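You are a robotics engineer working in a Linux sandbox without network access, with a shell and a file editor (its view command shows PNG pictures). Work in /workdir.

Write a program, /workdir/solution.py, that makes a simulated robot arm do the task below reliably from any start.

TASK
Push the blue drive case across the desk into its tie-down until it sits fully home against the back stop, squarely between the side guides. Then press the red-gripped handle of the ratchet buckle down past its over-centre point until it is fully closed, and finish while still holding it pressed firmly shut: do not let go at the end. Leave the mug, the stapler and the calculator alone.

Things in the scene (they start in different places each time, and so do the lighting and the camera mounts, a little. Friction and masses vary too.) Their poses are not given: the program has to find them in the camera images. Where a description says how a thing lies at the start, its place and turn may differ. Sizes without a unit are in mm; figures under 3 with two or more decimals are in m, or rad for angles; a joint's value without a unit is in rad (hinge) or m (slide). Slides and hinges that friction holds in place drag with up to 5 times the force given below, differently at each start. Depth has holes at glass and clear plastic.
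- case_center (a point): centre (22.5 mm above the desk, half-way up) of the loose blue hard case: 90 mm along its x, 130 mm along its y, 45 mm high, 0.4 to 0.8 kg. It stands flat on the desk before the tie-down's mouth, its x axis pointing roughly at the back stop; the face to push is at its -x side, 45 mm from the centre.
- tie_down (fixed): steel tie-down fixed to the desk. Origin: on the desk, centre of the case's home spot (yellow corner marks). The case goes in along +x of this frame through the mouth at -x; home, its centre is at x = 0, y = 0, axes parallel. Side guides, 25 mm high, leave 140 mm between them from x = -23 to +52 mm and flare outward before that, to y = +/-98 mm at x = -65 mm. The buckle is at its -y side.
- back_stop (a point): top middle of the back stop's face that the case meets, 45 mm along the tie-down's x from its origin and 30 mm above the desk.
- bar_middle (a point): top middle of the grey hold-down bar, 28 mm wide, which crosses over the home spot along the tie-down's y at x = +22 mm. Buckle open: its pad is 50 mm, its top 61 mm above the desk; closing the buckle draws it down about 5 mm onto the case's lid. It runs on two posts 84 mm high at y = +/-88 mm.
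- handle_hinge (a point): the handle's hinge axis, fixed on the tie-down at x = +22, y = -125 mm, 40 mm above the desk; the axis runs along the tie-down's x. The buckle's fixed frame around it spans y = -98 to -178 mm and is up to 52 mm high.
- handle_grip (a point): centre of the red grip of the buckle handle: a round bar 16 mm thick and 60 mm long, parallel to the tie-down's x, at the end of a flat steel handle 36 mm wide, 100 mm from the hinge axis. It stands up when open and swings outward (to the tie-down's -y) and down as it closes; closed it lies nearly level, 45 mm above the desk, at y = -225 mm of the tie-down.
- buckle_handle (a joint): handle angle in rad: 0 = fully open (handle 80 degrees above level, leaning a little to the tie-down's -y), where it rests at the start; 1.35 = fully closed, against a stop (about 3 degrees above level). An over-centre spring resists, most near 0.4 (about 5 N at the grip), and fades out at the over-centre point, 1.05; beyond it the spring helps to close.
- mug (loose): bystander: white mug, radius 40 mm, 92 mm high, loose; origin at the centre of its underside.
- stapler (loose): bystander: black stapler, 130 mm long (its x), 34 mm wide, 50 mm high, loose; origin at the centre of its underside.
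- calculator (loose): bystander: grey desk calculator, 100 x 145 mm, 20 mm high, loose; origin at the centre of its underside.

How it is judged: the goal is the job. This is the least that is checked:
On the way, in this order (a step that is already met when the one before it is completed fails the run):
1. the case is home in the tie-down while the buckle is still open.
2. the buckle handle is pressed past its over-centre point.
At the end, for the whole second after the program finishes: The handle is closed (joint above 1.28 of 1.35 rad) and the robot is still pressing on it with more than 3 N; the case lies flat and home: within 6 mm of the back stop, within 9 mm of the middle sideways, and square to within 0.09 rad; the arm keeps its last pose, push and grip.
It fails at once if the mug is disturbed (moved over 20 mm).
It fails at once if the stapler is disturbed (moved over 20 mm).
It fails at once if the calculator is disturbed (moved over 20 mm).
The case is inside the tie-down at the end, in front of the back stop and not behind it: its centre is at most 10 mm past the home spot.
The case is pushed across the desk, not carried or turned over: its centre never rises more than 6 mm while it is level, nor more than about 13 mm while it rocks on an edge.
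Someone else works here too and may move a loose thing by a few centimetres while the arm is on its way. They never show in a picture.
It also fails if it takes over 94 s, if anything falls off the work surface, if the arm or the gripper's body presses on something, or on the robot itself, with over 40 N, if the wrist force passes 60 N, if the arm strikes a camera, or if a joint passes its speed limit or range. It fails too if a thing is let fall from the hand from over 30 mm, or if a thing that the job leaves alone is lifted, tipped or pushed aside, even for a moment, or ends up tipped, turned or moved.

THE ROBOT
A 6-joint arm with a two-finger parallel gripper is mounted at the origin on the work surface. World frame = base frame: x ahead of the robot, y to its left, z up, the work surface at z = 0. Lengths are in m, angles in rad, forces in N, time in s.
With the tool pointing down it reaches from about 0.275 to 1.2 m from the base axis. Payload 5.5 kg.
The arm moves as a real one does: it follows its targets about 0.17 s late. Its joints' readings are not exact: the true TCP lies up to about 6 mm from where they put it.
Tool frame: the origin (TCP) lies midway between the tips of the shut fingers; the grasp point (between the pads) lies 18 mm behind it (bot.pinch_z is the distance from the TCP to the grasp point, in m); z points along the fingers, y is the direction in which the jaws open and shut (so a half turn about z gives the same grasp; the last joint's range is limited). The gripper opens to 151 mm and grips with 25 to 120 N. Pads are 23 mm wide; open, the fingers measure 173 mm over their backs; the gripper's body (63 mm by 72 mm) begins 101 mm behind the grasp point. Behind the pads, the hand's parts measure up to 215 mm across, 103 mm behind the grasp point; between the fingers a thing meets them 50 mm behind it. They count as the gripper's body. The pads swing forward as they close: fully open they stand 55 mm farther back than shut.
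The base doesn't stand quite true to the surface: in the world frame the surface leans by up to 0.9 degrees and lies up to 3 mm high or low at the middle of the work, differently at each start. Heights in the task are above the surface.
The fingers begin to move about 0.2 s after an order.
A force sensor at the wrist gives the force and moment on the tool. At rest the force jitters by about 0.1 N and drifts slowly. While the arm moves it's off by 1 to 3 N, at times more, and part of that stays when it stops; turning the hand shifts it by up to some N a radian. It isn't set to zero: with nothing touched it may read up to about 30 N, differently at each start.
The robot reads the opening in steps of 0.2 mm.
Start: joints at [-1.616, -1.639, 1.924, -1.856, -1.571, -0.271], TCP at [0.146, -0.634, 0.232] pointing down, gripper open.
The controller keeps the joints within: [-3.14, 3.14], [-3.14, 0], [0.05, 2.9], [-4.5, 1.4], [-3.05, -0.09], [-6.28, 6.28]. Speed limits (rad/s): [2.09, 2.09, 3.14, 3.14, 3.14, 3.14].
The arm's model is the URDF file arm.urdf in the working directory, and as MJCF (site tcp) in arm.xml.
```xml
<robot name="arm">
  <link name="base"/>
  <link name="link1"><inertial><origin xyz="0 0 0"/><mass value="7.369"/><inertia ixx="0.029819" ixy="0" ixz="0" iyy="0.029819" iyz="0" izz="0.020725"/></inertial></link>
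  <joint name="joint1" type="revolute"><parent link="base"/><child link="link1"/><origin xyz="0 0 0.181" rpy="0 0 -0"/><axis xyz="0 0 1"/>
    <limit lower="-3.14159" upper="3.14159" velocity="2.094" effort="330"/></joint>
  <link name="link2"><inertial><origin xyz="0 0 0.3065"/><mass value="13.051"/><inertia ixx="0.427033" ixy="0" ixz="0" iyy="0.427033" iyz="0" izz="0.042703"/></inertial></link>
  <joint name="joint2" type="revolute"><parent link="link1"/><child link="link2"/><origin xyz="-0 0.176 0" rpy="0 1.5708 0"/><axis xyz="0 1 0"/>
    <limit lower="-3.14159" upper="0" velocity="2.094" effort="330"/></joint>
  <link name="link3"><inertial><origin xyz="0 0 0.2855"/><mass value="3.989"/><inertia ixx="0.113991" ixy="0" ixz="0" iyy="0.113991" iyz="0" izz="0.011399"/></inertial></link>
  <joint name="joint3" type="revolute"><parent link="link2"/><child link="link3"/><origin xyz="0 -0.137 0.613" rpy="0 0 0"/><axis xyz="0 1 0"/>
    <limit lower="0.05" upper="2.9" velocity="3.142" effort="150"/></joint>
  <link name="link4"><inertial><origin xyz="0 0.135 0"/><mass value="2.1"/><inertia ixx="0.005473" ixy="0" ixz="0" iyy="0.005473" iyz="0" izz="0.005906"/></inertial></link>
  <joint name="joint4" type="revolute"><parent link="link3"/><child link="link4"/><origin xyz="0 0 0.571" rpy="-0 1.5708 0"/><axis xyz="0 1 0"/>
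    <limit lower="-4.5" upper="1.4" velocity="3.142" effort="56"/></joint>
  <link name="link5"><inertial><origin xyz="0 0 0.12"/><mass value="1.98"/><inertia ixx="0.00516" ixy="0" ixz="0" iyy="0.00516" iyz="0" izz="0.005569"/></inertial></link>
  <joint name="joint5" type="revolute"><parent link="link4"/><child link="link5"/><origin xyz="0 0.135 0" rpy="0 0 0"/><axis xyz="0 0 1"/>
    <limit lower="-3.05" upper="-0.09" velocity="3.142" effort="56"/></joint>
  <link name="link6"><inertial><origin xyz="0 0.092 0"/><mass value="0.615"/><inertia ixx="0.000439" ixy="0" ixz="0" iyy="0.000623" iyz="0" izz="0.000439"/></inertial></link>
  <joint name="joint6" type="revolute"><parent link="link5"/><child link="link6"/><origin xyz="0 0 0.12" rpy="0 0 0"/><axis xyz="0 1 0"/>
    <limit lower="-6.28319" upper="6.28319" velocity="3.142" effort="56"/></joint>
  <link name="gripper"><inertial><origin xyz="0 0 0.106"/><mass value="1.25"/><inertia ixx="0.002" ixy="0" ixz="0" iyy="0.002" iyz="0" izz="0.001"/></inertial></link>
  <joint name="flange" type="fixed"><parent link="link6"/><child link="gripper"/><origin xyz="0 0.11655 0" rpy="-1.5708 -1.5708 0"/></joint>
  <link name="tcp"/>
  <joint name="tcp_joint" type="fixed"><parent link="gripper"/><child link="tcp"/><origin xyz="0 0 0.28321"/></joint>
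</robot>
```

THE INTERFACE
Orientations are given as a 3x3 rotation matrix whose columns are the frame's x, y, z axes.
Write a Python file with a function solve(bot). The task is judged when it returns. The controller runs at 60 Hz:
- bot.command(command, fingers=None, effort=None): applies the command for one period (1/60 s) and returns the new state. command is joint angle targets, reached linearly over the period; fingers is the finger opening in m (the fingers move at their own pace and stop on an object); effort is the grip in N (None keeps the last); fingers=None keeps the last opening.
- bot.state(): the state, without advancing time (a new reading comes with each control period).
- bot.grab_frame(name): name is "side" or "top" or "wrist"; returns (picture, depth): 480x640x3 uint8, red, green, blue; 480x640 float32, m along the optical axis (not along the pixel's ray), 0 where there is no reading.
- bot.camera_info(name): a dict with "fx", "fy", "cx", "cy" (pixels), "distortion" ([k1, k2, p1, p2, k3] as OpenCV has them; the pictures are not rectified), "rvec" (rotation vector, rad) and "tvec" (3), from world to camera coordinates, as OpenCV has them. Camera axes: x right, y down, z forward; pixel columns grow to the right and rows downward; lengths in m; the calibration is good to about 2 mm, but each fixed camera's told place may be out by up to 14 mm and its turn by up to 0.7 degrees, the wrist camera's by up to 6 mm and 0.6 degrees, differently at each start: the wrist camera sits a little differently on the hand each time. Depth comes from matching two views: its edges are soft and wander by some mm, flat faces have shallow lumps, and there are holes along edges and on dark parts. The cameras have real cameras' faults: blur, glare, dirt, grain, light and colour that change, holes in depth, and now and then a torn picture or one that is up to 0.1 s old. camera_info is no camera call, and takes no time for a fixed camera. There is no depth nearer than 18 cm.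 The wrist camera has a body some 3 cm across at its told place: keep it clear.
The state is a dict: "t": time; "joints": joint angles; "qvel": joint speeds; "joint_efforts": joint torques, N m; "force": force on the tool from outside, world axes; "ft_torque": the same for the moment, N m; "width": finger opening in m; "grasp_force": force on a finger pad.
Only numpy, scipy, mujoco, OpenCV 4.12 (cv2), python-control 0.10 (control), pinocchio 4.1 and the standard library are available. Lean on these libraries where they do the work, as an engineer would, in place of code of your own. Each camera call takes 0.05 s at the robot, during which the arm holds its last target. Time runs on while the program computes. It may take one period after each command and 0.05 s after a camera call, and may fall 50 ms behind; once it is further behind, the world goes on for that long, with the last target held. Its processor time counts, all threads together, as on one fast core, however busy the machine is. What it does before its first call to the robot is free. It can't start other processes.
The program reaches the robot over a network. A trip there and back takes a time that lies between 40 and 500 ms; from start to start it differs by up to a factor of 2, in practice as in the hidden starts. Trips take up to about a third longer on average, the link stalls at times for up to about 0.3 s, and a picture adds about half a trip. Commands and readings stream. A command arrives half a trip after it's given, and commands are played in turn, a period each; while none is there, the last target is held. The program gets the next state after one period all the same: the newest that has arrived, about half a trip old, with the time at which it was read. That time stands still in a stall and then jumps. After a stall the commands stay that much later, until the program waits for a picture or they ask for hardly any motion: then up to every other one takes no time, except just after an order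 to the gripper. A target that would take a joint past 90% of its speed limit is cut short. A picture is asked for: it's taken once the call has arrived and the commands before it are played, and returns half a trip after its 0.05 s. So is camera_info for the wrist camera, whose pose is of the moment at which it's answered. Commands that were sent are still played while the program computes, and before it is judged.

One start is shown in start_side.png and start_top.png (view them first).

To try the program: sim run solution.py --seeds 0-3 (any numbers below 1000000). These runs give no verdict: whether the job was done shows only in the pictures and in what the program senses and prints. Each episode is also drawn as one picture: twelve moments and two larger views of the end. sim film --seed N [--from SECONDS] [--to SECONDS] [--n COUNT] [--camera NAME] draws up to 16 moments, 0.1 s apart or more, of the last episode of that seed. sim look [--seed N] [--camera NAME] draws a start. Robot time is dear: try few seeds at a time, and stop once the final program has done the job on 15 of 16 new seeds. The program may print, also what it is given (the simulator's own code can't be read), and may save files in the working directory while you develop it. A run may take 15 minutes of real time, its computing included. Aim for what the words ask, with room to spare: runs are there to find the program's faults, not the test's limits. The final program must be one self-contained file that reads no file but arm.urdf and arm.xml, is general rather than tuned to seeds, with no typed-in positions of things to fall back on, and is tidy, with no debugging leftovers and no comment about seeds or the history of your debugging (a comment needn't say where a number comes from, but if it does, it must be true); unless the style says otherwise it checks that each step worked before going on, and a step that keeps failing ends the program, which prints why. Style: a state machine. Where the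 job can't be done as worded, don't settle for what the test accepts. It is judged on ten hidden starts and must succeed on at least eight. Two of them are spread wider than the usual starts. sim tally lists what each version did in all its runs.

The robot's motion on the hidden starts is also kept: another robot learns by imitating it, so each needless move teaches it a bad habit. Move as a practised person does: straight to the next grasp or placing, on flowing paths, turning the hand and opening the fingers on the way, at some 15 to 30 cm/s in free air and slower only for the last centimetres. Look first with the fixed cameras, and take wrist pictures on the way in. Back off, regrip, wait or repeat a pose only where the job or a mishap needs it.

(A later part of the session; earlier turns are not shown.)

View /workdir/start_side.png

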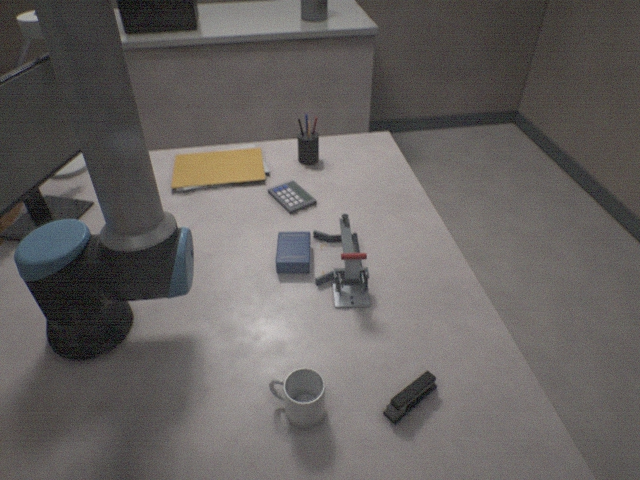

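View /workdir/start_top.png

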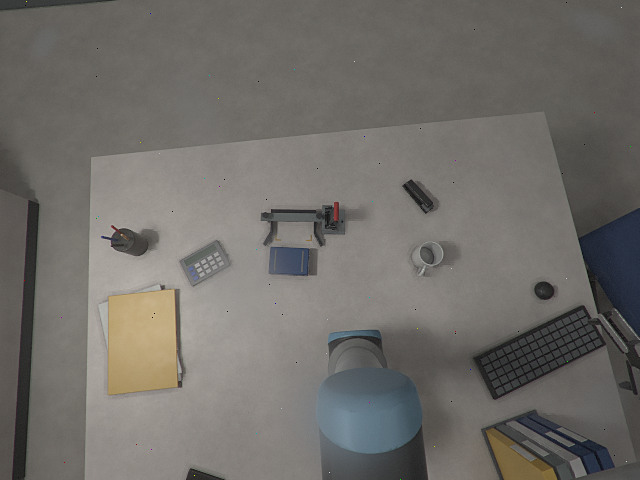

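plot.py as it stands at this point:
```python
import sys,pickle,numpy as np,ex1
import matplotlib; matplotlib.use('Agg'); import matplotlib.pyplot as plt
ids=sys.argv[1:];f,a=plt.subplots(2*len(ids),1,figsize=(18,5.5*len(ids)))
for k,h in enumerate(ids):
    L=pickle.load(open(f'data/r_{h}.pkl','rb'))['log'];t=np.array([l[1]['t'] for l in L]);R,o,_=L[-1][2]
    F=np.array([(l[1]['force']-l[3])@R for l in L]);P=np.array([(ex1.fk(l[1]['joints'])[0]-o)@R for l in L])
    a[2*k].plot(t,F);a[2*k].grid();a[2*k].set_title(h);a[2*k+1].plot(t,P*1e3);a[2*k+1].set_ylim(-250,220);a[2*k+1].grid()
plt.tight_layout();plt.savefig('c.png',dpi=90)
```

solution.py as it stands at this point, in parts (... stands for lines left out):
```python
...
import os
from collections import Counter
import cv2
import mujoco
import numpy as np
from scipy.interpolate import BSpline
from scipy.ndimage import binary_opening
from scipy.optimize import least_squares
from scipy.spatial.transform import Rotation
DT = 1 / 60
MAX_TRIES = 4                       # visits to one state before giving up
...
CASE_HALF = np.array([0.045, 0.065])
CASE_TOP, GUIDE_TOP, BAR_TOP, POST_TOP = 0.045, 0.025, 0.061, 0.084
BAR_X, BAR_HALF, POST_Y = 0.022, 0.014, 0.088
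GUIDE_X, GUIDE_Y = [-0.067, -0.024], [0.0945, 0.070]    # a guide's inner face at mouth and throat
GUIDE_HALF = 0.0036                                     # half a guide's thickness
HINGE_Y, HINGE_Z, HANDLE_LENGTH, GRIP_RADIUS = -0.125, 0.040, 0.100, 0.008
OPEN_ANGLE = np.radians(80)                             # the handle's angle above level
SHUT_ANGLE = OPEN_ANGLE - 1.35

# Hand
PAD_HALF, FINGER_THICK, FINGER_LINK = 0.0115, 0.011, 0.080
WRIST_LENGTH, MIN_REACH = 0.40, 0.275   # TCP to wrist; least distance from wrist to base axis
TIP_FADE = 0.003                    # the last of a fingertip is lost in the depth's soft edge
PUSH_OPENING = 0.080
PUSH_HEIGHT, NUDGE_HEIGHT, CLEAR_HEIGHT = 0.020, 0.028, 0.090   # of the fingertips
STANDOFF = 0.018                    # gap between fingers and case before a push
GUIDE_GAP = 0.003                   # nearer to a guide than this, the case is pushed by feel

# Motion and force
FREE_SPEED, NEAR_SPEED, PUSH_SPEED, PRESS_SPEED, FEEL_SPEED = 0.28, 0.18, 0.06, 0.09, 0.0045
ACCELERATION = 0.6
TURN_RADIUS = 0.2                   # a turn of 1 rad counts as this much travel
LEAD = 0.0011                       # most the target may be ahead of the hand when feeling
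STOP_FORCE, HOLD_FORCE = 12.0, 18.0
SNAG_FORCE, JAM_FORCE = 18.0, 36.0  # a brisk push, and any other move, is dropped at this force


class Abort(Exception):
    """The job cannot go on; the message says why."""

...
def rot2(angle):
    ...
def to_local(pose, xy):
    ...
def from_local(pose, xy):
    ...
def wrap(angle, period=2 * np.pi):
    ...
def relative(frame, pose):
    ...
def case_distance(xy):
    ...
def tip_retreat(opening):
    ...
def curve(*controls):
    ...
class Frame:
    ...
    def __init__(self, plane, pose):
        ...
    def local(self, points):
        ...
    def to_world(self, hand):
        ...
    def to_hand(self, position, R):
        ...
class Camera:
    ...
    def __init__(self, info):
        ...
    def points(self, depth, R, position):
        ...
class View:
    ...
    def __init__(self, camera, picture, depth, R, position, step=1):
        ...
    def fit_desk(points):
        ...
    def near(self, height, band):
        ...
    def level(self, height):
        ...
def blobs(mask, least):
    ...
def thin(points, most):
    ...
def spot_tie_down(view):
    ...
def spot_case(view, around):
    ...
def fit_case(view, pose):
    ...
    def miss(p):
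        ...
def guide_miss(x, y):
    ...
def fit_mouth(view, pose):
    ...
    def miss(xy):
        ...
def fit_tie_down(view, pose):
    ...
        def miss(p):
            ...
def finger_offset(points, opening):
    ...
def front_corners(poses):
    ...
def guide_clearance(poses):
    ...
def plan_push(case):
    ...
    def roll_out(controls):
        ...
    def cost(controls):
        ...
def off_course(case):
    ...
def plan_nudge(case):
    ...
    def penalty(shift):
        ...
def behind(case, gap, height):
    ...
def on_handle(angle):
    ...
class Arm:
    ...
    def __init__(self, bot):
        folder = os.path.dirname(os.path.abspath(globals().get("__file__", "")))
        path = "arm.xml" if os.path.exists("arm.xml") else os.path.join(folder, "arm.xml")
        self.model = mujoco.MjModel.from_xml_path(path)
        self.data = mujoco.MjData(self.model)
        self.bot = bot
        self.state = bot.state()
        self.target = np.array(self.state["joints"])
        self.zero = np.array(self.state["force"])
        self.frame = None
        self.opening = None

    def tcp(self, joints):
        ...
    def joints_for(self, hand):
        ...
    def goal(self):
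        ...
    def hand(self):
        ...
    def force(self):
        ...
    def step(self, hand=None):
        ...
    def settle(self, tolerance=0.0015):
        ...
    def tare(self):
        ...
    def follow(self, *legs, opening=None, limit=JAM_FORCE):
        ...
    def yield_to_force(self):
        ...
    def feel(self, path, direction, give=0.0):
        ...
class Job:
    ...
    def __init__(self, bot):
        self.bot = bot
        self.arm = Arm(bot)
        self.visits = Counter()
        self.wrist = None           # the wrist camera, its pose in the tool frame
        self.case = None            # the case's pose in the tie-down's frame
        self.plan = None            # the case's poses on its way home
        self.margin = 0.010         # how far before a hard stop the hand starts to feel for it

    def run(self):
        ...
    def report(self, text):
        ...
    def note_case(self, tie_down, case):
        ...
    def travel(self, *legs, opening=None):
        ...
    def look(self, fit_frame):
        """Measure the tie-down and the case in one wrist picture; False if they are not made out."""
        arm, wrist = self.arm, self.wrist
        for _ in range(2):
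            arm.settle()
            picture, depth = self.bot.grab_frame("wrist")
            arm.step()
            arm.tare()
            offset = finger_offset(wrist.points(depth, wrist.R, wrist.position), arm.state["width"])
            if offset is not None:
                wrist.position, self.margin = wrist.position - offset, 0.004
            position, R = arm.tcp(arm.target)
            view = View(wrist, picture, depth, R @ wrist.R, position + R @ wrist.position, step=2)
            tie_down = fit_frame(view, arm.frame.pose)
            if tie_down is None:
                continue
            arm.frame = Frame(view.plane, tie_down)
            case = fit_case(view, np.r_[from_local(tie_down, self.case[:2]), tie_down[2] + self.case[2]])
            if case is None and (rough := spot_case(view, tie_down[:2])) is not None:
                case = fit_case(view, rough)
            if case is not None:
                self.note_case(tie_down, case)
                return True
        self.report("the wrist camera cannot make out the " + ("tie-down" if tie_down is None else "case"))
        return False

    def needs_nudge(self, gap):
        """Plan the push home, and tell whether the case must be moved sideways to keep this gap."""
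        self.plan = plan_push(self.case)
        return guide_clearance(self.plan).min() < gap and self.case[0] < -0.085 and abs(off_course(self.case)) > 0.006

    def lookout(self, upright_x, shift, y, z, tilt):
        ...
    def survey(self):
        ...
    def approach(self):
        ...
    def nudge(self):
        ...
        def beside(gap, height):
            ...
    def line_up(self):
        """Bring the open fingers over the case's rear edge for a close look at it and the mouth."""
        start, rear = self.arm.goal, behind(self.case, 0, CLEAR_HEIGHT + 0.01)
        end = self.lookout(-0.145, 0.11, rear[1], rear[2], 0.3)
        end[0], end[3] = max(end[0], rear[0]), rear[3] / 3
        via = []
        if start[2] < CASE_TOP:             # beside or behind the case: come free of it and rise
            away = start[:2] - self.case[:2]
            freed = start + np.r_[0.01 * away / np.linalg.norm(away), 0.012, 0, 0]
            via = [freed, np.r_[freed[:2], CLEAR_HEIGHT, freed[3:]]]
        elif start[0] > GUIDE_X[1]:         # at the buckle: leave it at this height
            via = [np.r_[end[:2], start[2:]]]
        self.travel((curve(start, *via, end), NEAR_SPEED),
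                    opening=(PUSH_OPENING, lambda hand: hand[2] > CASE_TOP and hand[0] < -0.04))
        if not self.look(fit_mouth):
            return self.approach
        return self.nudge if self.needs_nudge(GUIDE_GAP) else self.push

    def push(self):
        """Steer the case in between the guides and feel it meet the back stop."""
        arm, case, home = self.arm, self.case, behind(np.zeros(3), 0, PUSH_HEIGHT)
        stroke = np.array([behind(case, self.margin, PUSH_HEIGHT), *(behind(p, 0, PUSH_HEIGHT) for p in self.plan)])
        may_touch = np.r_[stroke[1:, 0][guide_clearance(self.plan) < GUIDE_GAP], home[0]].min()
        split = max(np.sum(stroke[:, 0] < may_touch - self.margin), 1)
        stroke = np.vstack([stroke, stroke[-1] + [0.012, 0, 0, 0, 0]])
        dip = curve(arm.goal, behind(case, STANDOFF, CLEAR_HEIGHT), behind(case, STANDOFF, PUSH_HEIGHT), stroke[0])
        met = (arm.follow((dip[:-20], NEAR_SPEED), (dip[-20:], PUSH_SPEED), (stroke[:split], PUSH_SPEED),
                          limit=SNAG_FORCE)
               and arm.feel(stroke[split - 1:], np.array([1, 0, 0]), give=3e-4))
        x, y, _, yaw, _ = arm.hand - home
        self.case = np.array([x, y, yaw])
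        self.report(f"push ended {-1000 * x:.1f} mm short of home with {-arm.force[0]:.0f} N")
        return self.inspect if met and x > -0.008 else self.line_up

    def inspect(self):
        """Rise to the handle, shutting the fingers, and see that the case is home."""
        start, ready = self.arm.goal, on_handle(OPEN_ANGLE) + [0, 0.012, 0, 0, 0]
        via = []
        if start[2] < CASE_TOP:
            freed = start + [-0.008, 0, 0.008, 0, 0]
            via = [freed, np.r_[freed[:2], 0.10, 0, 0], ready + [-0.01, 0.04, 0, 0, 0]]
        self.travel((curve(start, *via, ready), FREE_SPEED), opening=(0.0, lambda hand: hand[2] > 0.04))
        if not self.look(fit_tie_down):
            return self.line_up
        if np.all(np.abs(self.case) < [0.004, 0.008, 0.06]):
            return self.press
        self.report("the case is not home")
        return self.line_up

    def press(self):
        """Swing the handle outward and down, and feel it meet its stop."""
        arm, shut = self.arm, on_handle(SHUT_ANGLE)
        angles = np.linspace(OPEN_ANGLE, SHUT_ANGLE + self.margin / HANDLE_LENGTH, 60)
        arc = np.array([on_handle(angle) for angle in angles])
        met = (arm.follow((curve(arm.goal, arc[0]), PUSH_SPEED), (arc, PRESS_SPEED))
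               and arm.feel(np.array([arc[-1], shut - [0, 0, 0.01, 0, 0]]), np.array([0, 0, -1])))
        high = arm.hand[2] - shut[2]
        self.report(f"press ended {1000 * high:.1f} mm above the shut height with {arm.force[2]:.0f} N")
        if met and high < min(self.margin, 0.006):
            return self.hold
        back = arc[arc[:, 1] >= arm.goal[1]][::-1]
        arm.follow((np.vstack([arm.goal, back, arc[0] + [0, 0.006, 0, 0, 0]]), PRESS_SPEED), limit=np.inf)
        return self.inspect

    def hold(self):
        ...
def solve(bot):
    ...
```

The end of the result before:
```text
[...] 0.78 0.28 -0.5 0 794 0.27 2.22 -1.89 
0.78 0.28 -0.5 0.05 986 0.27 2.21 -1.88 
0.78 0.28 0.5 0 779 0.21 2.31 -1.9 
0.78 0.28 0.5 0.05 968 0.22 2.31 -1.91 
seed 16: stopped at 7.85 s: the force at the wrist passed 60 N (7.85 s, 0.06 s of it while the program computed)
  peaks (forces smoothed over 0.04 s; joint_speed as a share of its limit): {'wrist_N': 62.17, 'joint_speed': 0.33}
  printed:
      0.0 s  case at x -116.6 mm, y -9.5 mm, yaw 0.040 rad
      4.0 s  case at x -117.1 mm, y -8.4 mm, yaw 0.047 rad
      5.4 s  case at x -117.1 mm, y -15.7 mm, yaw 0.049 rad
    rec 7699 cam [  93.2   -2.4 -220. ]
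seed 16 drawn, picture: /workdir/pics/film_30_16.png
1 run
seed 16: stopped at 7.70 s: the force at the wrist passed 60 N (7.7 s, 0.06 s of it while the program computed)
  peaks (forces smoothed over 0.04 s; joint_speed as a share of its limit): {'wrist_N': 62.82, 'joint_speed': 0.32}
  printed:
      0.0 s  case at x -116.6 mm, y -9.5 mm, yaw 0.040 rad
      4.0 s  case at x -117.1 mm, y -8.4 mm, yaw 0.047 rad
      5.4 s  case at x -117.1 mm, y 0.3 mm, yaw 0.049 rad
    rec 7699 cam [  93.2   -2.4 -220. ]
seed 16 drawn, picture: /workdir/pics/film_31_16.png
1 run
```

```bash
cd /workdir; python - <<'E'
import pickle,numpy as np,ex1
np.set_printoptions(precision=1,suppress=True)
L=pickle.load(open('data/r_7699.pkl','rb'))['log'];R,o,_=L[-1][2]
for q,s,_,z in L[-26:]:print(s['t'],(ex1.fk(q)[0]-o)@R*1e3,(ex1.fk(s['joints'])[0]-o)@R*1e3,(s['force']-z)@R)
E
```

```text
7.225 [-132.7    0.2    9.3] [-147.6   -0.1    9.3] [-2.7 -0.2  1.6]
7.2417 [-131.7    0.2    9.3] [-146.6   -0.     9.3] [-2.9 -0.2  1.8]
7.2667 [-130.7    0.2    9.3] [-145.1    0.     9.3] [-2.9 -0.3  1.7]
7.275 [-129.7    0.2    9.3] [-144.6    0.     9.3] [-2.8 -0.1  1.5]
7.2917 [-128.7    0.2    9.3] [-143.6    0.1    9.3] [-2.5 -0.2  1.8]
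7.3167 [-127.7    0.1    9.3] [-142.2    0.1    9.3] [-2.6 -0.2  1.9]
7.325 [-126.7    0.1    9.3] [-141.7    0.1    9.3] [-2.7 -0.3  2. ]
7.3417 [-125.7    0.1    9.3] [-140.7    0.1    9.3] [-2.9  0.1  2. ]
7.3583 [-124.7    0.1    9.3] [-139.7    0.1    9.3] [-2.7  0.1  2. ]
7.375 [-123.7    0.1    9.3] [-138.7    0.1    9.3] [-2.3 -0.3  1.9]
7.4 [-122.7    0.1    9.3] [-137.2    0.1    9.3] [-2.6 -0.2  1.9]
7.4083 [-121.7    0.1    9.3] [-136.7    0.1    9.3] [-2.9  0.   1.6]
7.425 [-120.7    0.     9.3] [-135.7    0.1    9.3] [-2.4  0.1  2.1]
7.45 [-119.7    0.     9.3] [-134.2    0.1    9.3] [-3.  -0.   2.1]
7.4583 [-118.7    0.     9.3] [-133.7    0.1    9.3] [-3.1 -0.1  2.2]
7.475 [-117.7    0.     9.3] [-132.7    0.1    9.3] [-3.1 -0.1  2.2]
7.4833 [-116.7    0.     9.3] [-132.2    0.1    9.3] [-2.9 -0.1  2.2]
7.5 [-115.7    0.     9.3] [-131.3    0.1    9.3] [-3.1 -0.   2. ]
7.525 [-114.7   -0.     9.3] [-129.8    0.1    9.3] [-5.5  0.6  4.9]
7.5417 [-113.7   -0.     9.3] [-128.9    0.2    9.3] [-9.1  5.5  4.8]
7.5667 [-112.7   -0.     9.3] [-127.7    0.5    9.1] [-10.8   6.8   5.4]
7.5667 [-111.7   -0.     9.3] [-127.7    0.5    9.1] [-10.8   6.8   5.4]
7.5833 [-110.7   -0.     9.3] [-126.9    0.6    8.9] [-11.4   7.4   4.8]
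7.6083 [-109.7   -0.     9.3] [-125.7    0.8    8.8] [-11.    7.8   3.3]
7.625 [-108.7   -0.     9.3] [-124.8    0.8    8.6] [-10.2   7.7   1.8]
7.65 [-107.7   -0.     9.3] [-123.5    0.9    8.6] [-4.6  2.8 -1. ]
```

```bash
cd /workdir; python - <<'E'
s=open('solution.py').read()
def rep(a,b):
    global s
    assert s.count(a)==1,a; s=s.replace(a,b)
rep("self.case[0] < -0.085 and abs(off_course(self.case)) > 0.006","self.case[0] < -0.055 and abs(off_course(self.case)) > 0.003")
rep("0.020, 0.028, 0.090","0.020, 0.032, 0.090")
open('solution.py','w').write(s)
E
cat >> inj.txt <<'E'
_push = Job.push
def push(self):
    global GUIDE_GAP
    if self.visits['push'] == 1: GUIDE_GAP = 0.008
    r = _push(self); GUIDE_GAP = 0.003; return r
Job.push = push
E
cat > inj2.txt <<'E'

_look = Job.look
def look(self, f):
    r = _look(self, f)
    if self.visits['inspect'] == 1 and f is fit_tie_down: self.case[0] -= 0.006
    return r
Job.look = look
_feel = Arm.feel
def feel(self, path, direction, give=0.0, n=[0]):
    r = _feel(self, path, direction, give)
    if direction[2]: n[0] += 1; return r and n[0] > 1
    return r
Arm.feel = feel
E
for e in 0.008; do (cat solution.py; echo "ERR=$e"; cat inj.txt wrap.txt) > inj.py; sim run inj.py --seeds 16; done;  cat solution.py inj2.txt wrap.txt > inj.py; sim run inj.py --seeds 19; python plot.py 7699
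```

View /workdir/c.png

```text
seed 16: ran (30.35 s)
  peaks (forces smoothed over 0.04 s; joint_speed as a share of its limit): {'wrist_N': 26.65, 'joint_speed': 0.33}
  printed:
      0.0 s  case at x -116.6 mm, y -9.5 mm, yaw 0.040 rad
      3.9 s  case at x -117.0 mm, y -8.6 mm, yaw 0.052 rad
      5.3 s  case at x -117.1 mm, y -16.6 mm, yaw 0.051 rad
     13.8 s  push ended 66.4 mm short of home with 12 N
     15.1 s  case at x -66.9 mm, y 4.7 mm, yaw 0.010 rad
     18.3 s  case at x -67.6 mm, y 0.5 mm, yaw 0.005 rad
     22.4 s  push ended -0.5 mm short of home with 13 N
     24.2 s  case at x 0.1 mm, y -0.1 mm, yaw 0.006 rad
     27.9 s  press ended -1.0 mm above the shut height with 12 N
     29.0 s  holding the handle shut with 21 N
    rec 7699 cam [  93.6   -2.3 -221.4]
seed 16 drawn, picture: /workdir/pics/film_32_16.png
1 run
seed 19: ran (36.27 s, 0.05 s of it while the program computed)
  peaks (forces smoothed over 0.04 s; joint_speed as a share of its limit): {'wrist_N': 23.7, 'joint_speed': 0.31}
  printed:
      0.0 s  case at x -128.5 mm, y 19.7 mm, yaw 0.011 rad
      4.3 s  case at x -127.6 mm, y 22.3 mm, yaw 0.028 rad
      5.7 s  case at x -128.1 mm, y 22.2 mm, yaw 0.021 rad
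     11.3 s  push ended 0.4 mm short of home with 13 N
     13.0 s  case at x 0.3 mm, y -0.0 mm, yaw -0.000 rad
     13.0 s  the case is not home
     14.7 s  case at x 0.0 mm, y -0.1 mm, yaw 0.011 rad
     17.1 s  push ended 1.5 mm short of home with 12 N
     18.9 s  case at x 0.4 mm, y 0.1 mm, yaw 0.016 rad
     22.2 s  press ended 0.2 mm above the shut height with 13 N
     24.9 s  the wrist camera cannot make out the tie-down
     26.7 s  case at x -0.0 mm, y 0.2 mm, yaw 0.005 rad
     28.9 s  push ended 1.7 mm short of home with 12 N
     30.8 s  the wrist camera cannot make out the tie-down
     32.6 s  case at x -0.4 mm, y 0.5 mm, yaw 0.010 rad
     34.9 s  push ended 1.8 mm short of home with 12 N
    stopped: the step 'inspect' did not work in 4 tries
    rec 58341 cam [  91.6   -0.3 -224.8]
seed 19 drawn, picture: /workdir/pics/film_33_19.png
1 run
```

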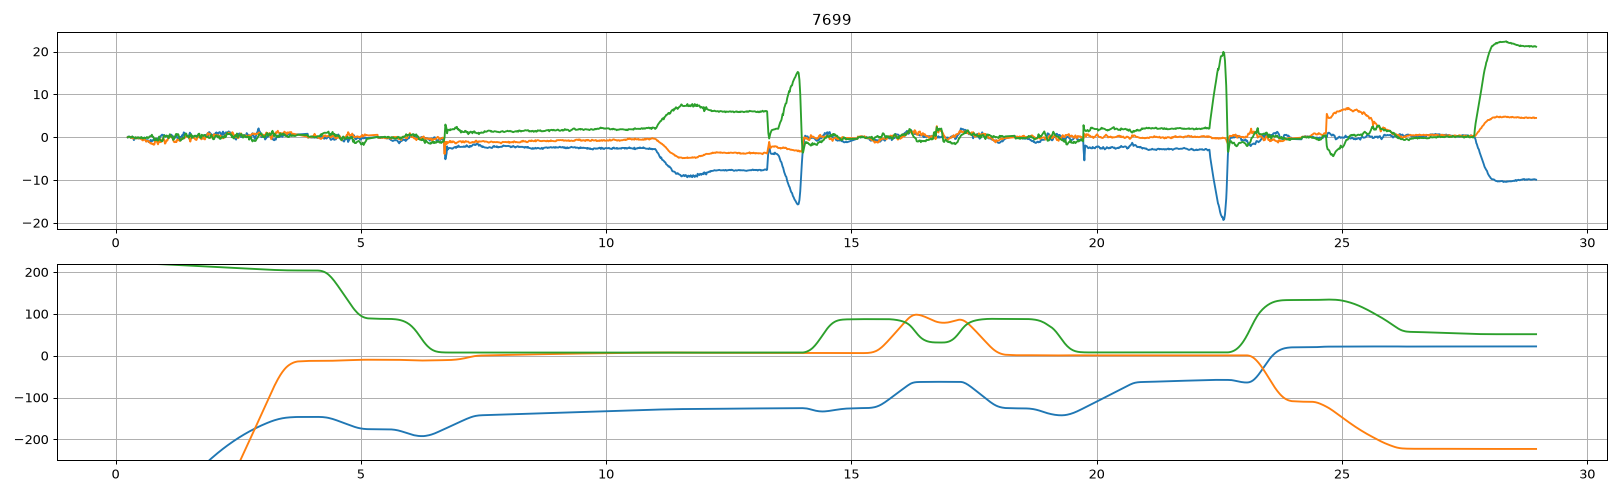

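```bash
cd /workdir; python - <<'E'
s=open('solution.py').read()
def between(a,b,new):
    global s
    i=s.index(a); j=s.index(b,i); s=s[:i]+new+s[j:]
def rep(a,b):
    global s
    assert s.count(a)==1,a; s=s.replace(a,b)
between("        via = []\n        if start[2] < CASE_TOP:\n            freed = start + [-0.008","    def press",'''        freed = start + [-0.008, 0, 0.008, 0, 0]
        path = curve(start, freed, np.r_[freed[:2], 0.10, 0, 0], ready + [-0.01, 0.04, 0, 0, 0], ready)
        self.travel((path, FREE_SPEED), opening=(0.0, lambda hand: hand[2] > 0.04))
        if not self.look(fit_tie_down):
            self.report("going by the push, which met the back stop where it should")
            self.margin = WIDE_MARGIN
        elif np.any(np.abs(self.case) > [0.004, 0.008, 0.06]):
            self.report("the case is not home")
            return self.line_up
        return self.press

''')
rep("met and high < min(self.margin, 0.006)","met and high < 0.005")
rep("limit=np.inf)\n        return self.inspect","limit=np.inf)\n        self.margin = WIDE_MARGIN\n        return self.press")
rep("self.margin = 0.010         # how far before a hard stop the hand starts to feel for it","self.margin = WIDE_MARGIN   # until the camera has been checked against the fingers")
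rep("wrist.position - offset, 0.004","wrist.position - offset, MARGIN")
rep("STOP_FORCE, HOLD","MARGIN, WIDE_MARGIN = 0.004, 0.010  # how far before a hard stop the hand starts to feel for it\nSTOP_FORCE, HOLD")
rep("met and x > -0.008","met and x > -max(self.margin, 0.005)")
between("        folder = os","        self.data =",'        self.model = mujoco.MjModel.from_xml_path("arm.xml")\n')
rep("import os\n","")
rep("FREE_SPEED, NEAR_SPEED, PUSH_SPEED, PRESS_SPEED, FEEL_SPEED = 0.28, 0.18, 0.06, 0.09, 0.0045","FREE_SPEED, NEAR_SPEED = 0.28, 0.18\nPUSH_SPEED, PRESS_SPEED, FEEL_SPEED = 0.06, 0.09, 0.0045")
open('solution.py','w').write(s)
E
cat solution.py; sed -i 's/== 1 and f is/== 9 and f is/' inj2.txt; cat solution.py inj2.txt wrap.txt > inj.py; sim run inj.py --seeds 19
```

```text
"""Push the drive case home into its tie-down, then press the buckle shut and hold it.

A state machine: SURVEY -> APPROACH -> [NUDGE] -> LINE_UP -> PUSH -> INSPECT -> PRESS -> HOLD.
Planar poses are (x, y, yaw).  Hand poses are (x, y, z, yaw, tilt) of the TCP in the
tie-down's frame, the tilt leaning the fingers forward.  Units are m, rad, N and s.
"""
from collections import Counter

import cv2
import mujoco
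import numpy as np
from scipy.interpolate import BSpline
from scipy.ndimage import binary_opening
from scipy.optimize import least_squares
from scipy.spatial.transform import Rotation

DT = 1 / 60
MAX_TRIES = 4                       # visits to one state before giving up

# Case, tie-down and buckle
CASE_HALF = np.array([0.045, 0.065])
CASE_TOP, GUIDE_TOP, BAR_TOP, POST_TOP = 0.045, 0.025, 0.061, 0.084
BAR_X, BAR_HALF, POST_Y = 0.022, 0.014, 0.088
GUIDE_X, GUIDE_Y = [-0.067, -0.024], [0.0945, 0.070]    # a guide's inner face at mouth and throat
GUIDE_HALF = 0.0036                                     # half a guide's thickness
HINGE_Y, HINGE_Z, HANDLE_LENGTH, GRIP_RADIUS = -0.125, 0.040, 0.100, 0.008
OPEN_ANGLE = np.radians(80)                             # the handle's angle above level
SHUT_ANGLE = OPEN_ANGLE - 1.35

# Hand
PAD_HALF, FINGER_THICK, FINGER_LINK = 0.0115, 0.011, 0.080
WRIST_LENGTH, MIN_REACH = 0.40, 0.275   # TCP to wrist; least distance from wrist to base axis
TIP_FADE = 0.003                    # the last of a fingertip is lost in the depth's soft edge
PUSH_OPENING = 0.080
PUSH_HEIGHT, NUDGE_HEIGHT, CLEAR_HEIGHT = 0.020, 0.032, 0.090   # of the fingertips
STANDOFF = 0.018                    # gap between fingers and case before a push
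GUIDE_GAP = 0.003                   # nearer to a guide than this, the case is pushed by feel

# Motion and force
FREE_SPEED, NEAR_SPEED = 0.28, 0.18
PUSH_SPEED, PRESS_SPEED, FEEL_SPEED = 0.06, 0.09, 0.0045
ACCELERATION = 0.6
TURN_RADIUS = 0.2                   # a turn of 1 rad counts as this much travel
LEAD = 0.0011                       # most the target may be ahead of the hand when feeling
MARGIN, WIDE_MARGIN = 0.004, 0.010  # how far before a hard stop the hand starts to feel for it
STOP_FORCE, HOLD_FORCE = 12.0, 18.0
SNAG_FORCE, JAM_FORCE = 18.0, 36.0  # a brisk push, and any other move, is dropped at this force


class Abort(Exception):
    """The job cannot go on; the message says why."""


# ---------------------------------------------------------------- geometry

def rot2(angle):
    c, s = np.cos(angle), np.sin(angle)
    return np.array([[c, -s], [s, c]])


def to_local(pose, xy):
    return (xy - pose[:2]) @ rot2(pose[2])


def from_local(pose, xy):
    return np.asarray(xy) @ rot2(pose[2]).T + pose[:2]


def wrap(angle, period=2 * np.pi):
    return (angle + period / 2) % period - period / 2


def relative(frame, pose):
    """The case's pose in a frame, its x axis taken to point forward."""
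    return np.r_[to_local(frame, pose[:2]), wrap(pose[2] - frame[2], np.pi)]


def case_distance(xy):
    """Signed distance from points in the case's frame to its outline."""
    d = np.abs(xy) - CASE_HALF
    return np.linalg.norm(np.maximum(d, 0), axis=-1) + np.minimum(d.max(-1), 0)


def tip_retreat(opening):
    """How far the fingertips stand behind the TCP."""
    return FINGER_LINK - np.sqrt(FINGER_LINK ** 2 - (opening / 2) ** 2)


def curve(*controls):
    """A smooth path from the first pose to the last, rounding those between."""
    degree = min(2, len(controls) - 1)
    knots = np.r_[[0] * degree, np.linspace(0, 1, len(controls) - degree + 1), [1] * degree]
    return BSpline(knots, np.array(controls), degree)(np.linspace(0, 1, 120))


class Frame:
    """A frame lying on the desk plane z = a x + b y + c, at a planar pose."""

    def __init__(self, plane, pose):
        lean = Rotation.from_rotvec([plane[1], -plane[0], 0])
        self.R = (lean * Rotation.from_euler("z", pose[2])).as_matrix()
        self.origin = lean.apply([pose[0], pose[1], 0]) + [0, 0, plane[2]]
        self.pose = pose

    def local(self, points):
        return (points - self.origin) @ self.R

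    def to_world(self, hand):
        turn = Rotation.from_euler("ZYX", [hand[3], -hand[4], np.pi]).as_matrix()
        return self.origin + self.R @ hand[:3], self.R @ turn

    def to_hand(self, position, R):
        yaw, pitch, _ = Rotation.from_matrix(self.R.T @ R).as_euler("ZYX")
        return np.r_[self.local(position), yaw, -pitch]


# ---------------------------------------------------------------- perception

class Camera:
    """Pixel rays (at unit depth) and pose of a camera, as told by camera_info."""

    def __init__(self, info):
        K = np.array([[info["fx"], 0, info["cx"]], [0, info["fy"], info["cy"]], [0, 0, 1]])
        pixels = np.dstack(np.meshgrid(np.arange(640), np.arange(480))).astype(np.float32)
        flat = cv2.undistortPoints(pixels.reshape(-1, 1, 2), K, np.asarray(info["distortion"]))
        self.rays = np.dstack([flat.reshape(pixels.shape), np.ones(pixels.shape[:2], np.float32)])
        self.R = cv2.Rodrigues(np.asarray(info["rvec"], float))[0].T
        self.position = -self.R @ info["tvec"]

    def points(self, depth, R, position):
        return cv2.transform(self.rays * depth[..., None], np.c_[R, position])


class View:
    """One picture, every step-th pixel, as points over the desk plane found in it."""

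    def __init__(self, camera, picture, depth, R, position, step=1):
        self.valid = depth[::step, ::step] > 0
        world = camera.points(depth, R, position)[::step, ::step]
        self.plane = self.fit_desk(world[::6, ::6][self.valid[::6, ::6]])
        desk = Frame(self.plane, np.zeros(3))
        points = cv2.transform(world, np.c_[desk.R.T, -desk.origin @ desk.R])
        self.xy, self.height = points[..., :2], np.where(self.valid, points[..., 2], np.nan)
        self.eye = desk.local(position)
        colour = cv2.blur(picture, (3, 3))[::step, ::step].astype(np.float32)
        on_desk = self.near(0, 0.005)[::6, ::6]
        desk_colour = np.median(colour[::6, ::6][on_desk], axis=0) + 1
        red, green, blue = cv2.split(colour / desk_colour)
        self.blue = blue > 1.2 * red + 0.02
        self.red = red > 1.4 * np.maximum(green, blue) + 0.02

    @staticmethod
    def fit_desk(points):
        points = points[np.abs(points[:, 2]) < 0.04].astype(float)
        if len(points) < 100:
            raise Abort("the desk does not show in the depth picture")
        A = np.c_[points[:, :2], np.ones(len(points))]
        plane = np.array([0, 0, np.percentile(points[:, 2], 35)])
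        for band in (0.015, 0.008, 0.005, 0.003):
            keep = np.abs(A @ plane - points[:, 2]) < band
            plane = np.linalg.lstsq(A[keep], points[keep, 2], rcond=None)[0]
        return plane

    def near(self, height, band):
        return np.abs(self.height - height) < band

    def level(self, height):
        """Points on upward faces at this height, without the thin fringes at edges."""
        return self.xy[binary_opening(self.near(height, 0.003), np.ones((2, 2)))]


def blobs(mask, least):
    """Connected parts of a mask, largest first."""
    _, labels, stats, _ = cv2.connectedComponentsWithStats(mask.astype(np.uint8))
    order = 1 + np.argsort(-stats[1:, cv2.CC_STAT_AREA])
    return [labels == i for i in order[:6] if stats[i, cv2.CC_STAT_AREA] >= least]


def thin(points, most):
    return points[::len(points) // most + 1]


def spot_tie_down(view):
    """Rough pose of the tie-down: a red grip with a bar leading away from it."""
    grip_y = HINGE_Y - HANDLE_LENGTH * np.cos(OPEN_ANGLE)
    grip_z = HINGE_Z + HANDLE_LENGTH * np.sin(OPEN_ANGLE)
    bar = view.xy[view.near(BAR_TOP, 0.009)]
    best, best_score = None, 0.6
    for blob in blobs(view.red & view.near(grip_z, 0.025), 10):
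        grip = view.xy[blob].mean(0)
        around = bar[np.linalg.norm(bar - grip, axis=1) < 0.26]
        for yaw in np.radians(np.arange(-90, 90, 1.5)):
            pose = np.r_[grip - rot2(yaw) @ [BAR_X, grip_y], yaw]
            x, y = to_local(pose, around).T
            inside = (np.abs(x - BAR_X) < BAR_HALF) & (np.abs(y) < 0.08)
            cells = np.unique(np.floor(np.c_[x - BAR_X, y][inside] / [0.007, 0.01]) @ [100, 1])
            if len(cells) / 64 > best_score:
                best, best_score = (grip, around[inside].mean(0)), len(cells) / 64
    if best is None:
        return None
    grip, middle = best
    yaw = np.arctan2(grip[0] - middle[0], middle[1] - grip[1])
    return np.r_[grip - rot2(yaw) @ [BAR_X, grip_y], yaw]


def spot_case(view, around):
    """Rough pose of the case: the blue lid near a given point."""
    lid = view.blue & view.near(CASE_TOP, 0.010) & (np.linalg.norm(view.xy - around, axis=2) < 0.35)
    lid = cv2.morphologyEx(lid.astype(np.uint8), cv2.MORPH_CLOSE, np.ones((5, 5), np.uint8)) > 0
    for blob in blobs(lid, 150):
        centre, size, angle = cv2.minAreaRect(view.xy[blob & view.near(CASE_TOP, 0.010)] * 1000)
        if 0.09 < max(size) / 1000 < 0.15 and 0.03 < min(size) / 1000 < 0.11:
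            yaw = np.radians(angle) + (np.pi / 2 if size[0] > size[1] else 0)
            return np.r_[np.array(centre) / 1000, wrap(yaw, np.pi)]
    return None


def fit_case(view, pose):
    """Fit the case's outline to the depth edges around its lid; None if they do not match."""
    cut = 0.031                     # above the guides, below the lid
    kernel = np.ones((3, 3), np.uint8)
    low = cv2.morphologyEx((view.height < cut).astype(np.uint8), cv2.MORPH_CLOSE, kernel)
    edge = (view.height >= cut) & (view.height < CASE_TOP + 0.004) & (cv2.dilate(low, kernel) > 0)
    edge &= cv2.dilate(view.blue.astype(np.uint8), kernel, iterations=2) > 0
    edge &= cv2.dilate((view.height > CASE_TOP + 0.009).astype(np.uint8), kernel, iterations=3) == 0
    points = np.c_[view.xy[edge], view.height[edge]]
    points = thin(points[np.abs(case_distance(to_local(pose, points[:, :2]))) < 0.04], 500)
    if len(points) < 60:
        return None
    rays = points - view.eye
    ends = [view.eye[:2] + rays[:, :2] * (z - view.eye[2]) / rays[:, 2:] for z in (cut, CASE_TOP)]

    def miss(p):
        """How far each edge's ray passes from the case, p[3] being the edges' blur."""
        return np.minimum(*[case_distance(to_local(p, end)) for end in ends]) - p[3]

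    p = np.r_[pose, 0]
    for scale in (0.005, 0.001):
        p = least_squares(lambda p: np.r_[miss(p), 3 * p[3]], p, loss="cauchy", f_scale=scale,
                          x_scale=[1, 1, 15, 1], max_nfev=15).x
    good = np.abs(miss(p)) < 0.002
    on_sides = np.abs(to_local(p, ends[1][good])) > CASE_HALF - 0.004
    if good.mean() < 0.6 or abs(p[3]) > 0.003 or on_sides.sum(0).min() < 20:
        return None
    return p[:3]


def guide_miss(x, y):
    """Distance from points in the tie-down's frame to the middle of the nearer guide."""
    slope = np.where(x < GUIDE_X[1], np.diff(GUIDE_Y) / np.diff(GUIDE_X), 0)
    return (np.abs(y) - GUIDE_Y[1] - slope * (x - GUIDE_X[1])) / np.hypot(1, slope) - GUIDE_HALF


def fit_mouth(view, pose):
    """Shift a well-known pose of the tie-down onto its two flares, if both show."""
    points = view.level(GUIDE_TOP)
    x, y = to_local(pose, points).T
    on_flare = (np.abs(guide_miss(x, y)) < GUIDE_HALF + 0.006) & (x > GUIDE_X[0]) & (x < GUIDE_X[1])
    left, right = points[on_flare & (y > 0)], points[on_flare & (y < 0)]
    if min(len(left), len(right)) < 40:
        return pose

    def miss(xy):
        return [np.median(guide_miss(*to_local(np.r_[xy, pose[2]], side).T)) for side in (left, right)]

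    return np.r_[least_squares(miss, pose[:2], max_nfev=10).x, pose[2]]


def fit_tie_down(view, pose):
    """Fit the tie-down to the tops of its bar, posts and guides; None if they do not match."""
    bar, guides, posts = (view.level(z) for z in (BAR_TOP, GUIDE_TOP, POST_TOP))
    for gate in (0.030, 0.012, 0.004):
        x, y = to_local(pose, bar).T
        on_bar = thin(bar[(np.abs(x - BAR_X) < BAR_HALF + gate) & (np.abs(y) < 0.072)], 900)
        x, y = to_local(pose, guides).T
        on_guides = thin(guides[(np.abs(guide_miss(x, y)) < GUIDE_HALF + gate)
                                & (x > GUIDE_X[0] - gate / 2) & (x < BAR_X) & (y > -0.098 - gate / 2)], 300)
        x, y = to_local(pose, posts).T
        on_posts = thin(posts[np.hypot(x - BAR_X, np.abs(y) - POST_Y) < 0.009 + gate / 2], 100)
        if len(on_bar) < 150 or len(on_guides) + len(on_posts) < 40:
            return None

        def miss(p):
            return np.r_[to_local(p, on_bar)[:, 0] - BAR_X, guide_miss(*to_local(p, on_guides).T),
                         np.abs(to_local(p, on_posts)[:, 1]) - POST_Y]

        pose = least_squares(miss, pose, loss="huber", f_scale=BAR_HALF, x_scale=[1, 1, 15], max_nfev=10).x
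    width = np.ptp(np.percentile(to_local(pose, on_bar)[:, 0], [2, 98]))
    return pose if abs(width - 0.92 * 2 * BAR_HALF) < 0.004 else None


def finger_offset(points, opening):
    """Where the fingertips appear in the tool frame, less where they are; None if they do not show."""
    x, y, z = points[np.abs(points[..., 0]) < 0.025].T - np.array([[PAD_HALF], [0], [-tip_retreat(opening)]])
    near = (np.abs(x) < 0.012) & (np.abs(np.abs(y) - (opening + FINGER_THICK) / 2) < 0.016)
    shank = near & (np.abs(z + 0.022) < 0.009)
    if shank.sum() < 30:
        return None
    face = shank & (x > np.percentile(x[shank], 90) - 0.002)
    if min((y[face] > 0).sum(), (y[face] < 0).sum()) < 10:
        return None
    dx, dy = np.median(x[face]), np.percentile(y[face], [10, 90]).mean()
    length = z[near & (np.abs(x - dx) < 0.0015) & (np.abs(z + 0.01) < 0.022)]
    offset = np.array([dx, dy, np.percentile(length, 99) + TIP_FADE])
    return offset if np.abs(offset).max() < 0.009 else None


# ---------------------------------------------------------------- planning

def front_corners(poses):
    """x of the case's two front corners, and how far out to its own side each one is."""
    c, s, side = np.cos(poses[:, 2:]), np.sin(poses[:, 2:]), np.array([1, -1])
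    return (poses[:, :1] + c * CASE_HALF[0] - side * s * CASE_HALF[1],
            side * (poses[:, 1:2] + s * CASE_HALF[0]) + c * CASE_HALF[1])


def guide_clearance(poses):
    """For each pose of the case, the least distance between it and the guides."""
    x, out = front_corners(poses)
    inward = np.interp(x, GUIDE_X, GUIDE_Y) - out
    corner_gap = np.where(x > GUIDE_X[0], np.maximum(inward, -inward - 2 * GUIDE_HALF), np.inf)
    ends = np.array([[x, side * y] for x, y in zip(GUIDE_X, GUIDE_Y) for side in (1, -1)])
    end_gap = np.array([case_distance(to_local(pose, ends)) for pose in poses])
    return np.minimum(corner_gap.min(1), end_gap.min(1))


def plan_push(case):
    """Poses along which two fingers can steer the case home, square before it passes the throat.

    The case moves as one with the hand while the push leans less than friction allows
    and its line of action stays between the fingers.  Those two are the bounded controls.
< truncated lines 332-451 >
...ce=0.0015):
        """Wait for the arm and the fingers to arrive."""
        for _ in range(120):
            if (np.linalg.norm((self.goal - self.hand)[:3]) < tolerance
                    and abs(self.state["width"] - self.opening) < 0.002):
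                return
            self.step()

    def tare(self):
        self.zero = np.array(self.state["force"])

    def follow(self, *legs, opening=None, limit=JAM_FORCE):
        """Run through (path, speed) legs without stopping; False if the hand meets too much force.

        An opening is given as (width, test): the fingers move once the hand pose passes the test.
        """
        path = np.vstack([poses for poses, _ in legs])
        speed = np.concatenate([np.full(len(poses), v) for poses, v in legs])
        gaps = np.linalg.norm(np.diff(path, axis=0) * [1, 1, 1, TURN_RADIUS, TURN_RADIUS], axis=1) + 1e-9
        speed[[0, -1]] = 0
        for i in range(1, len(path)):
            speed[i] = min(speed[i], np.sqrt(speed[i - 1] ** 2 + 2 * ACCELERATION * gaps[i - 1]))
        for i in range(len(path) - 2, -1, -1):
            speed[i] = min(speed[i], np.sqrt(speed[i + 1] ** 2 + 2 * ACCELERATION * gaps[i]))
        times = np.r_[0, np.cumsum(2 * gaps / (speed[1:] + speed[:-1] + 1e-6))]
        ticks = np.arange(-4, times[-1] / DT + 9) * DT
        smooth = np.hanning(9) / np.hanning(9).sum()
        for hand in np.transpose([np.convolve(np.interp(ticks, times, c), smooth, "valid") for c in path.T]):
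            if opening is not None and opening[1](hand):
                self.opening = opening[0]
            self.step(hand)
            if np.linalg.norm(self.force) > limit:
                self.yield_to_force()
                return False
        return True

    def yield_to_force(self):
        """Drop the motion still under way and return to where the force was felt."""
        goal, felt = self.goal, self.hand
        felt[:3] += 0.0005 * self.force / np.linalg.norm(self.force)
        for share in np.linspace(0.25, 1, 4):
            self.step(goal + share * (felt - goal))
        self.settle()

    def feel(self, path, direction, give=0.0):
        """Edge along a path until something stops the hand; False if nothing does, or if it jams.

        The arm is stiff and its readings are late, so the target is never more than LEAD
        ahead of the measured pose.  That bounds the force however late they are.
        The hand gives way to a sideways force at `give` m/s per N.
        """
        marks = path[:, :3] @ direction
        mark, aside = marks[0], np.zeros(5)
        for _ in range(round((5 + (marks[-1] - mark) / 0.002) / DT)):
            force = self.force
            load = -force @ direction / STOP_FORCE
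            if load > 1:
                return True
            if np.linalg.norm(force) > JAM_FORCE:
                self.yield_to_force()
                break
            if mark > marks[-1]:
                break
            sideways = force[1] - np.clip(force[1], -1.5, 1.5)
            aside[1] += give * sideways * DT
            speed = FEEL_SPEED * min(1.4 - load, 1) / (1 + abs(sideways) * (give > 0))
            mark += np.clip(self.hand[:3] @ direction + LEAD - mark, 0, speed * DT)
            self.step(np.array([np.interp(mark, marks, column) for column in path.T]) + aside)
        return False


# ---------------------------------------------------------------- the job

class Job:
    """Each state does its step, checks it, and returns the next state."""

    def __init__(self, bot):
        self.bot = bot
        self.arm = Arm(bot)
        self.visits = Counter()
        self.wrist = None           # the wrist camera, its pose in the tool frame
        self.case = None            # the case's pose in the tie-down's frame
        self.plan = None            # the case's poses on its way home
        self.margin = WIDE_MARGIN   # until the camera has been checked against the fingers

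    def run(self):
        state = self.survey
        while state is not None:
            self.visits[state.__name__] += 1
            if self.visits[state.__name__] > MAX_TRIES:
                raise Abort(f"the step '{state.__name__}' did not work in {MAX_TRIES} tries")
            state = state()

    def report(self, text):
        print(f"{self.arm.state['t']:5.1f} s  {text}")

    def note_case(self, tie_down, case):
        self.case = x, y, yaw = relative(tie_down, case)
        self.report(f"case at x {1000 * x:.1f} mm, y {1000 * y:.1f} mm, yaw {yaw:.3f} rad")

    def travel(self, *legs, opening=None):
        if not self.arm.follow(*legs, opening=opening):
            raise Abort("the hand bumped into something on its way")

    def look(self, fit_frame):
        """Measure the tie-down and the case in one wrist picture; False if they are not made out."""
        arm, wrist = self.arm, self.wrist
        for _ in range(2):
            arm.settle()
            picture, depth = self.bot.grab_frame("wrist")
            arm.step()
            arm.tare()
            offset = finger_offset(wrist.points(depth, wrist.R, wrist.position), arm.state["width"])
            if offset is not None:
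                wrist.position, self.margin = wrist.position - offset, MARGIN
            position, R = arm.tcp(arm.target)
            view = View(wrist, picture, depth, R @ wrist.R, position + R @ wrist.position, step=2)
            tie_down = fit_frame(view, arm.frame.pose)
            if tie_down is None:
                continue
            arm.frame = Frame(view.plane, tie_down)
            case = fit_case(view, np.r_[from_local(tie_down, self.case[:2]), tie_down[2] + self.case[2]])
            if case is None and (rough := spot_case(view, tie_down[:2])) is not None:
                case = fit_case(view, rough)
            if case is not None:
                self.note_case(tie_down, case)
                return True
        self.report("the wrist camera cannot make out the " + ("tie-down" if tie_down is None else "case"))
        return False

    def needs_nudge(self, gap):
        """Plan the push home, and tell whether the case must be moved sideways to keep this gap."""
        self.plan = plan_push(self.case)
        return guide_clearance(self.plan).min() < gap and self.case[0] < -0.055 and abs(off_course(self.case)) > 0.003

    def lookout(self, upright_x, shift, y, z, tilt):
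        """A pose that sees as far ahead as an upright hand at upright_x, `shift` further back per rad of tilt.

        The tilt is cut where it would bring the wrist too near the base.
        """
        room = np.linalg.norm(self.arm.frame.to_world(np.array([upright_x, y, z, 0, 0]))[0][:2]) - MIN_REACH
        tilt = np.clip(room / (shift + WRIST_LENGTH), 0, tilt)
        return np.array([upright_x - shift * tilt, y, z, 0, tilt])

    def survey(self):
        """Find the tie-down and the case with the fixed cameras."""
        for name in ("top", "side"):
            camera = Camera(self.bot.camera_info(name))
            view = View(camera, *self.bot.grab_frame(name), camera.R, camera.position)
            tie_down = spot_tie_down(view)
            case = None if tie_down is None else spot_case(view, tie_down[:2])
            if case is not None:
                self.arm.frame = Frame(view.plane, tie_down)
                self.note_case(tie_down, case)
                position, R = self.arm.tcp(self.arm.target)
                self.wrist = wrist = Camera(self.bot.camera_info("wrist"))
                wrist.R, wrist.position = R.T @ wrist.R, R.T @ (wrist.position - position)
                return self.approach
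        self.report("the fixed cameras do not show both the tie-down and the case")
        return self.survey

    def approach(self):
        """Swing in over the case, where the wrist camera sees it together with the tie-down."""
        start, height = self.arm.goal, 0.17 + 0.04 * self.visits["approach"]
        over = self.lookout(-0.06, 0.21, self.case[1] / 2, height, 0.36)
        base, bend = self.arm.frame.local(np.zeros(3))[:2], (start + over) / 2
        radius = np.mean([np.linalg.norm(hand[:2] - base) for hand in (start, over)])
        bend[:2] = base + (bend[:2] - base) * radius / np.linalg.norm(bend[:2] - base)     # round the base
        self.arm.opening = PUSH_OPENING
        self.travel((curve(start, bend, over), FREE_SPEED))
        if not self.look(fit_tie_down):
            return self.approach
        return self.nudge if self.needs_nudge(1.4 * GUIDE_GAP) else self.line_up

    def nudge(self):
        """Push the case sideways, with the shut fingers, until it stands before the mouth."""
        case, shift = self.case, plan_nudge(self.case)
        x, y = shift @ rot2(case[2])
        aim = np.clip(-CASE_HALF[1] * x / abs(y), -0.028, 0.028)    # push through the centre

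        def beside(gap, height):
            xy = from_local(case, [aim, -np.sign(y) * (CASE_HALF[1] + FINGER_THICK + gap)])
            return np.r_[xy, height, case[2], 0]

        start, touch = self.arm.goal, beside(0, NUDGE_HEIGHT)
        dip = curve(start, beside(STANDOFF, CLEAR_HEIGHT), beside(STANDOFF, NUDGE_HEIGHT), touch)
        if self.arm.follow((dip[:-20], NEAR_SPEED), (dip[-20:], PUSH_SPEED),
                           (curve(touch, touch + np.r_[shift, 0, 0, 0]), PUSH_SPEED),
                           opening=(0.0, lambda hand: hand[2] > CASE_TOP + 0.02)):
            self.case = case + np.r_[shift, 0]
        else:
            self.report("the nudge met something on its way")
        return self.line_up

    def line_up(self):
        """Bring the open fingers over the case's rear edge for a close look at it and the mouth."""
        start, rear = self.arm.goal, behind(self.case, 0, CLEAR_HEIGHT + 0.01)
        end = self.lookout(-0.145, 0.11, rear[1], rear[2], 0.3)
        end[0], end[3] = max(end[0], rear[0]), rear[3] / 3
        via = []
        if start[2] < CASE_TOP:             # beside or behind the case: come free of it and rise
            away = start[:2] - self.case[:2]
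            freed = start + np.r_[0.01 * away / np.linalg.norm(away), 0.012, 0, 0]
            via = [freed, np.r_[freed[:2], CLEAR_HEIGHT, freed[3:]]]
        elif start[0] > GUIDE_X[1]:         # at the buckle: leave it at this height
            via = [np.r_[end[:2], start[2:]]]
        self.travel((curve(start, *via, end), NEAR_SPEED),
                    opening=(PUSH_OPENING, lambda hand: hand[2] > CASE_TOP and hand[0] < -0.04))
        if not self.look(fit_mouth):
            return self.approach
        return self.nudge if self.needs_nudge(GUIDE_GAP) else self.push

    def push(self):
        """Steer the case in between the guides and feel it meet the back stop."""
        arm, case, home = self.arm, self.case, behind(np.zeros(3), 0, PUSH_HEIGHT)
        stroke = np.array([behind(case, self.margin, PUSH_HEIGHT), *(behind(p, 0, PUSH_HEIGHT) for p in self.plan)])
        may_touch = np.r_[stroke[1:, 0][guide_clearance(self.plan) < GUIDE_GAP], home[0]].min()
        split = max(np.sum(stroke[:, 0] < may_touch - self.margin), 1)
        stroke = np.vstack([stroke, stroke[-1] + [0.012, 0, 0, 0, 0]])
        dip = curve(arm.goal, behind(case, STANDOFF, CLEAR_HEIGHT), behind(case, STANDOFF, PUSH_HEIGHT), stroke[0])
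        met = (arm.follow((dip[:-20], NEAR_SPEED), (dip[-20:], PUSH_SPEED), (stroke[:split], PUSH_SPEED),
                          limit=SNAG_FORCE)
               and arm.feel(stroke[split - 1:], np.array([1, 0, 0]), give=3e-4))
        x, y, _, yaw, _ = arm.hand - home
        self.case = np.array([x, y, yaw])
        self.report(f"push ended {-1000 * x:.1f} mm short of home with {-arm.force[0]:.0f} N")
        return self.inspect if met and x > -max(self.margin, 0.005) else self.line_up

    def inspect(self):
        """Rise to the handle, shutting the fingers, and see that the case is home."""
        start, ready = self.arm.goal, on_handle(OPEN_ANGLE) + [0, 0.012, 0, 0, 0]
        freed = start + [-0.008, 0, 0.008, 0, 0]
        path = curve(start, freed, np.r_[freed[:2], 0.10, 0, 0], ready + [-0.01, 0.04, 0, 0, 0], ready)
        self.travel((path, FREE_SPEED), opening=(0.0, lambda hand: hand[2] > 0.04))
        if not self.look(fit_tie_down):
            self.report("going by the push, which met the back stop where it should")
            self.margin = WIDE_MARGIN
        elif np.any(np.abs(self.case) > [0.004, 0.008, 0.06]):
            self.report("the case is not home")
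            return self.line_up
        return self.press

    def press(self):
        """Swing the handle outward and down, and feel it meet its stop."""
        arm, shut = self.arm, on_handle(SHUT_ANGLE)
        angles = np.linspace(OPEN_ANGLE, SHUT_ANGLE + self.margin / HANDLE_LENGTH, 60)
        arc = np.array([on_handle(angle) for angle in angles])
        met = (arm.follow((curve(arm.goal, arc[0]), PUSH_SPEED), (arc, PRESS_SPEED))
               and arm.feel(np.array([arc[-1], shut - [0, 0, 0.01, 0, 0]]), np.array([0, 0, -1])))
        high = arm.hand[2] - shut[2]
        self.report(f"press ended {1000 * high:.1f} mm above the shut height with {arm.force[2]:.0f} N")
        if met and high < 0.005:
            return self.hold
        back = arc[arc[:, 1] >= arm.goal[1]][::-1]
        arm.follow((np.vstack([arm.goal, back, arc[0] + [0, 0.006, 0, 0, 0]]), PRESS_SPEED), limit=np.inf)
        self.margin = WIDE_MARGIN
        return self.press

    def hold(self):
        """Trim the press to its force and leave the arm there."""
        arm, steady = self.arm, 0
        hand = arm.goal
        for _ in range(round(5 / DT)):
            excess = arm.force[2] - HOLD_FORCE
            steady = steady + 1 if abs(excess) < 4 else 0
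            if steady * DT > 0.5:
                self.report(f"holding the handle shut with {arm.force[2]:.0f} N")
                return None
            if not steady:
                hand[2] += excess * 5e-5 * DT
            arm.step(hand)
        self.report(f"the press will not settle: {arm.force[2]:.0f} N")
        return self.hold


def solve(bot):
    try:
        Job(bot).run()
    except Abort as reason:
        print("stopped:", reason)
seed 19: ran (25.64 s, 0.05 s of it while the program computed)
  peaks (forces smoothed over 0.04 s; joint_speed as a share of its limit): {'wrist_N': 25.12, 'joint_speed': 0.31}
  printed:
      0.0 s  case at x -128.5 mm, y 19.7 mm, yaw 0.011 rad
      4.3 s  case at x -127.6 mm, y 22.3 mm, yaw 0.028 rad
      5.7 s  case at x -128.1 mm, y 22.2 mm, yaw 0.021 rad
     11.3 s  push ended 0.4 mm short of home with 12 N
     13.0 s  case at x -0.1 mm, y -0.1 mm, yaw 0.002 rad
     16.6 s  press ended -0.6 mm above the shut height with 13 N
     23.2 s  press ended -0.6 mm above the shut height with 12 N
     24.3 s  holding the handle shut with 21 N
    rec 58341 cam [  91.6   -0.3 -225.7]
seed 19 drawn, picture: /workdir/pics/film_34_19.png
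1 run
```

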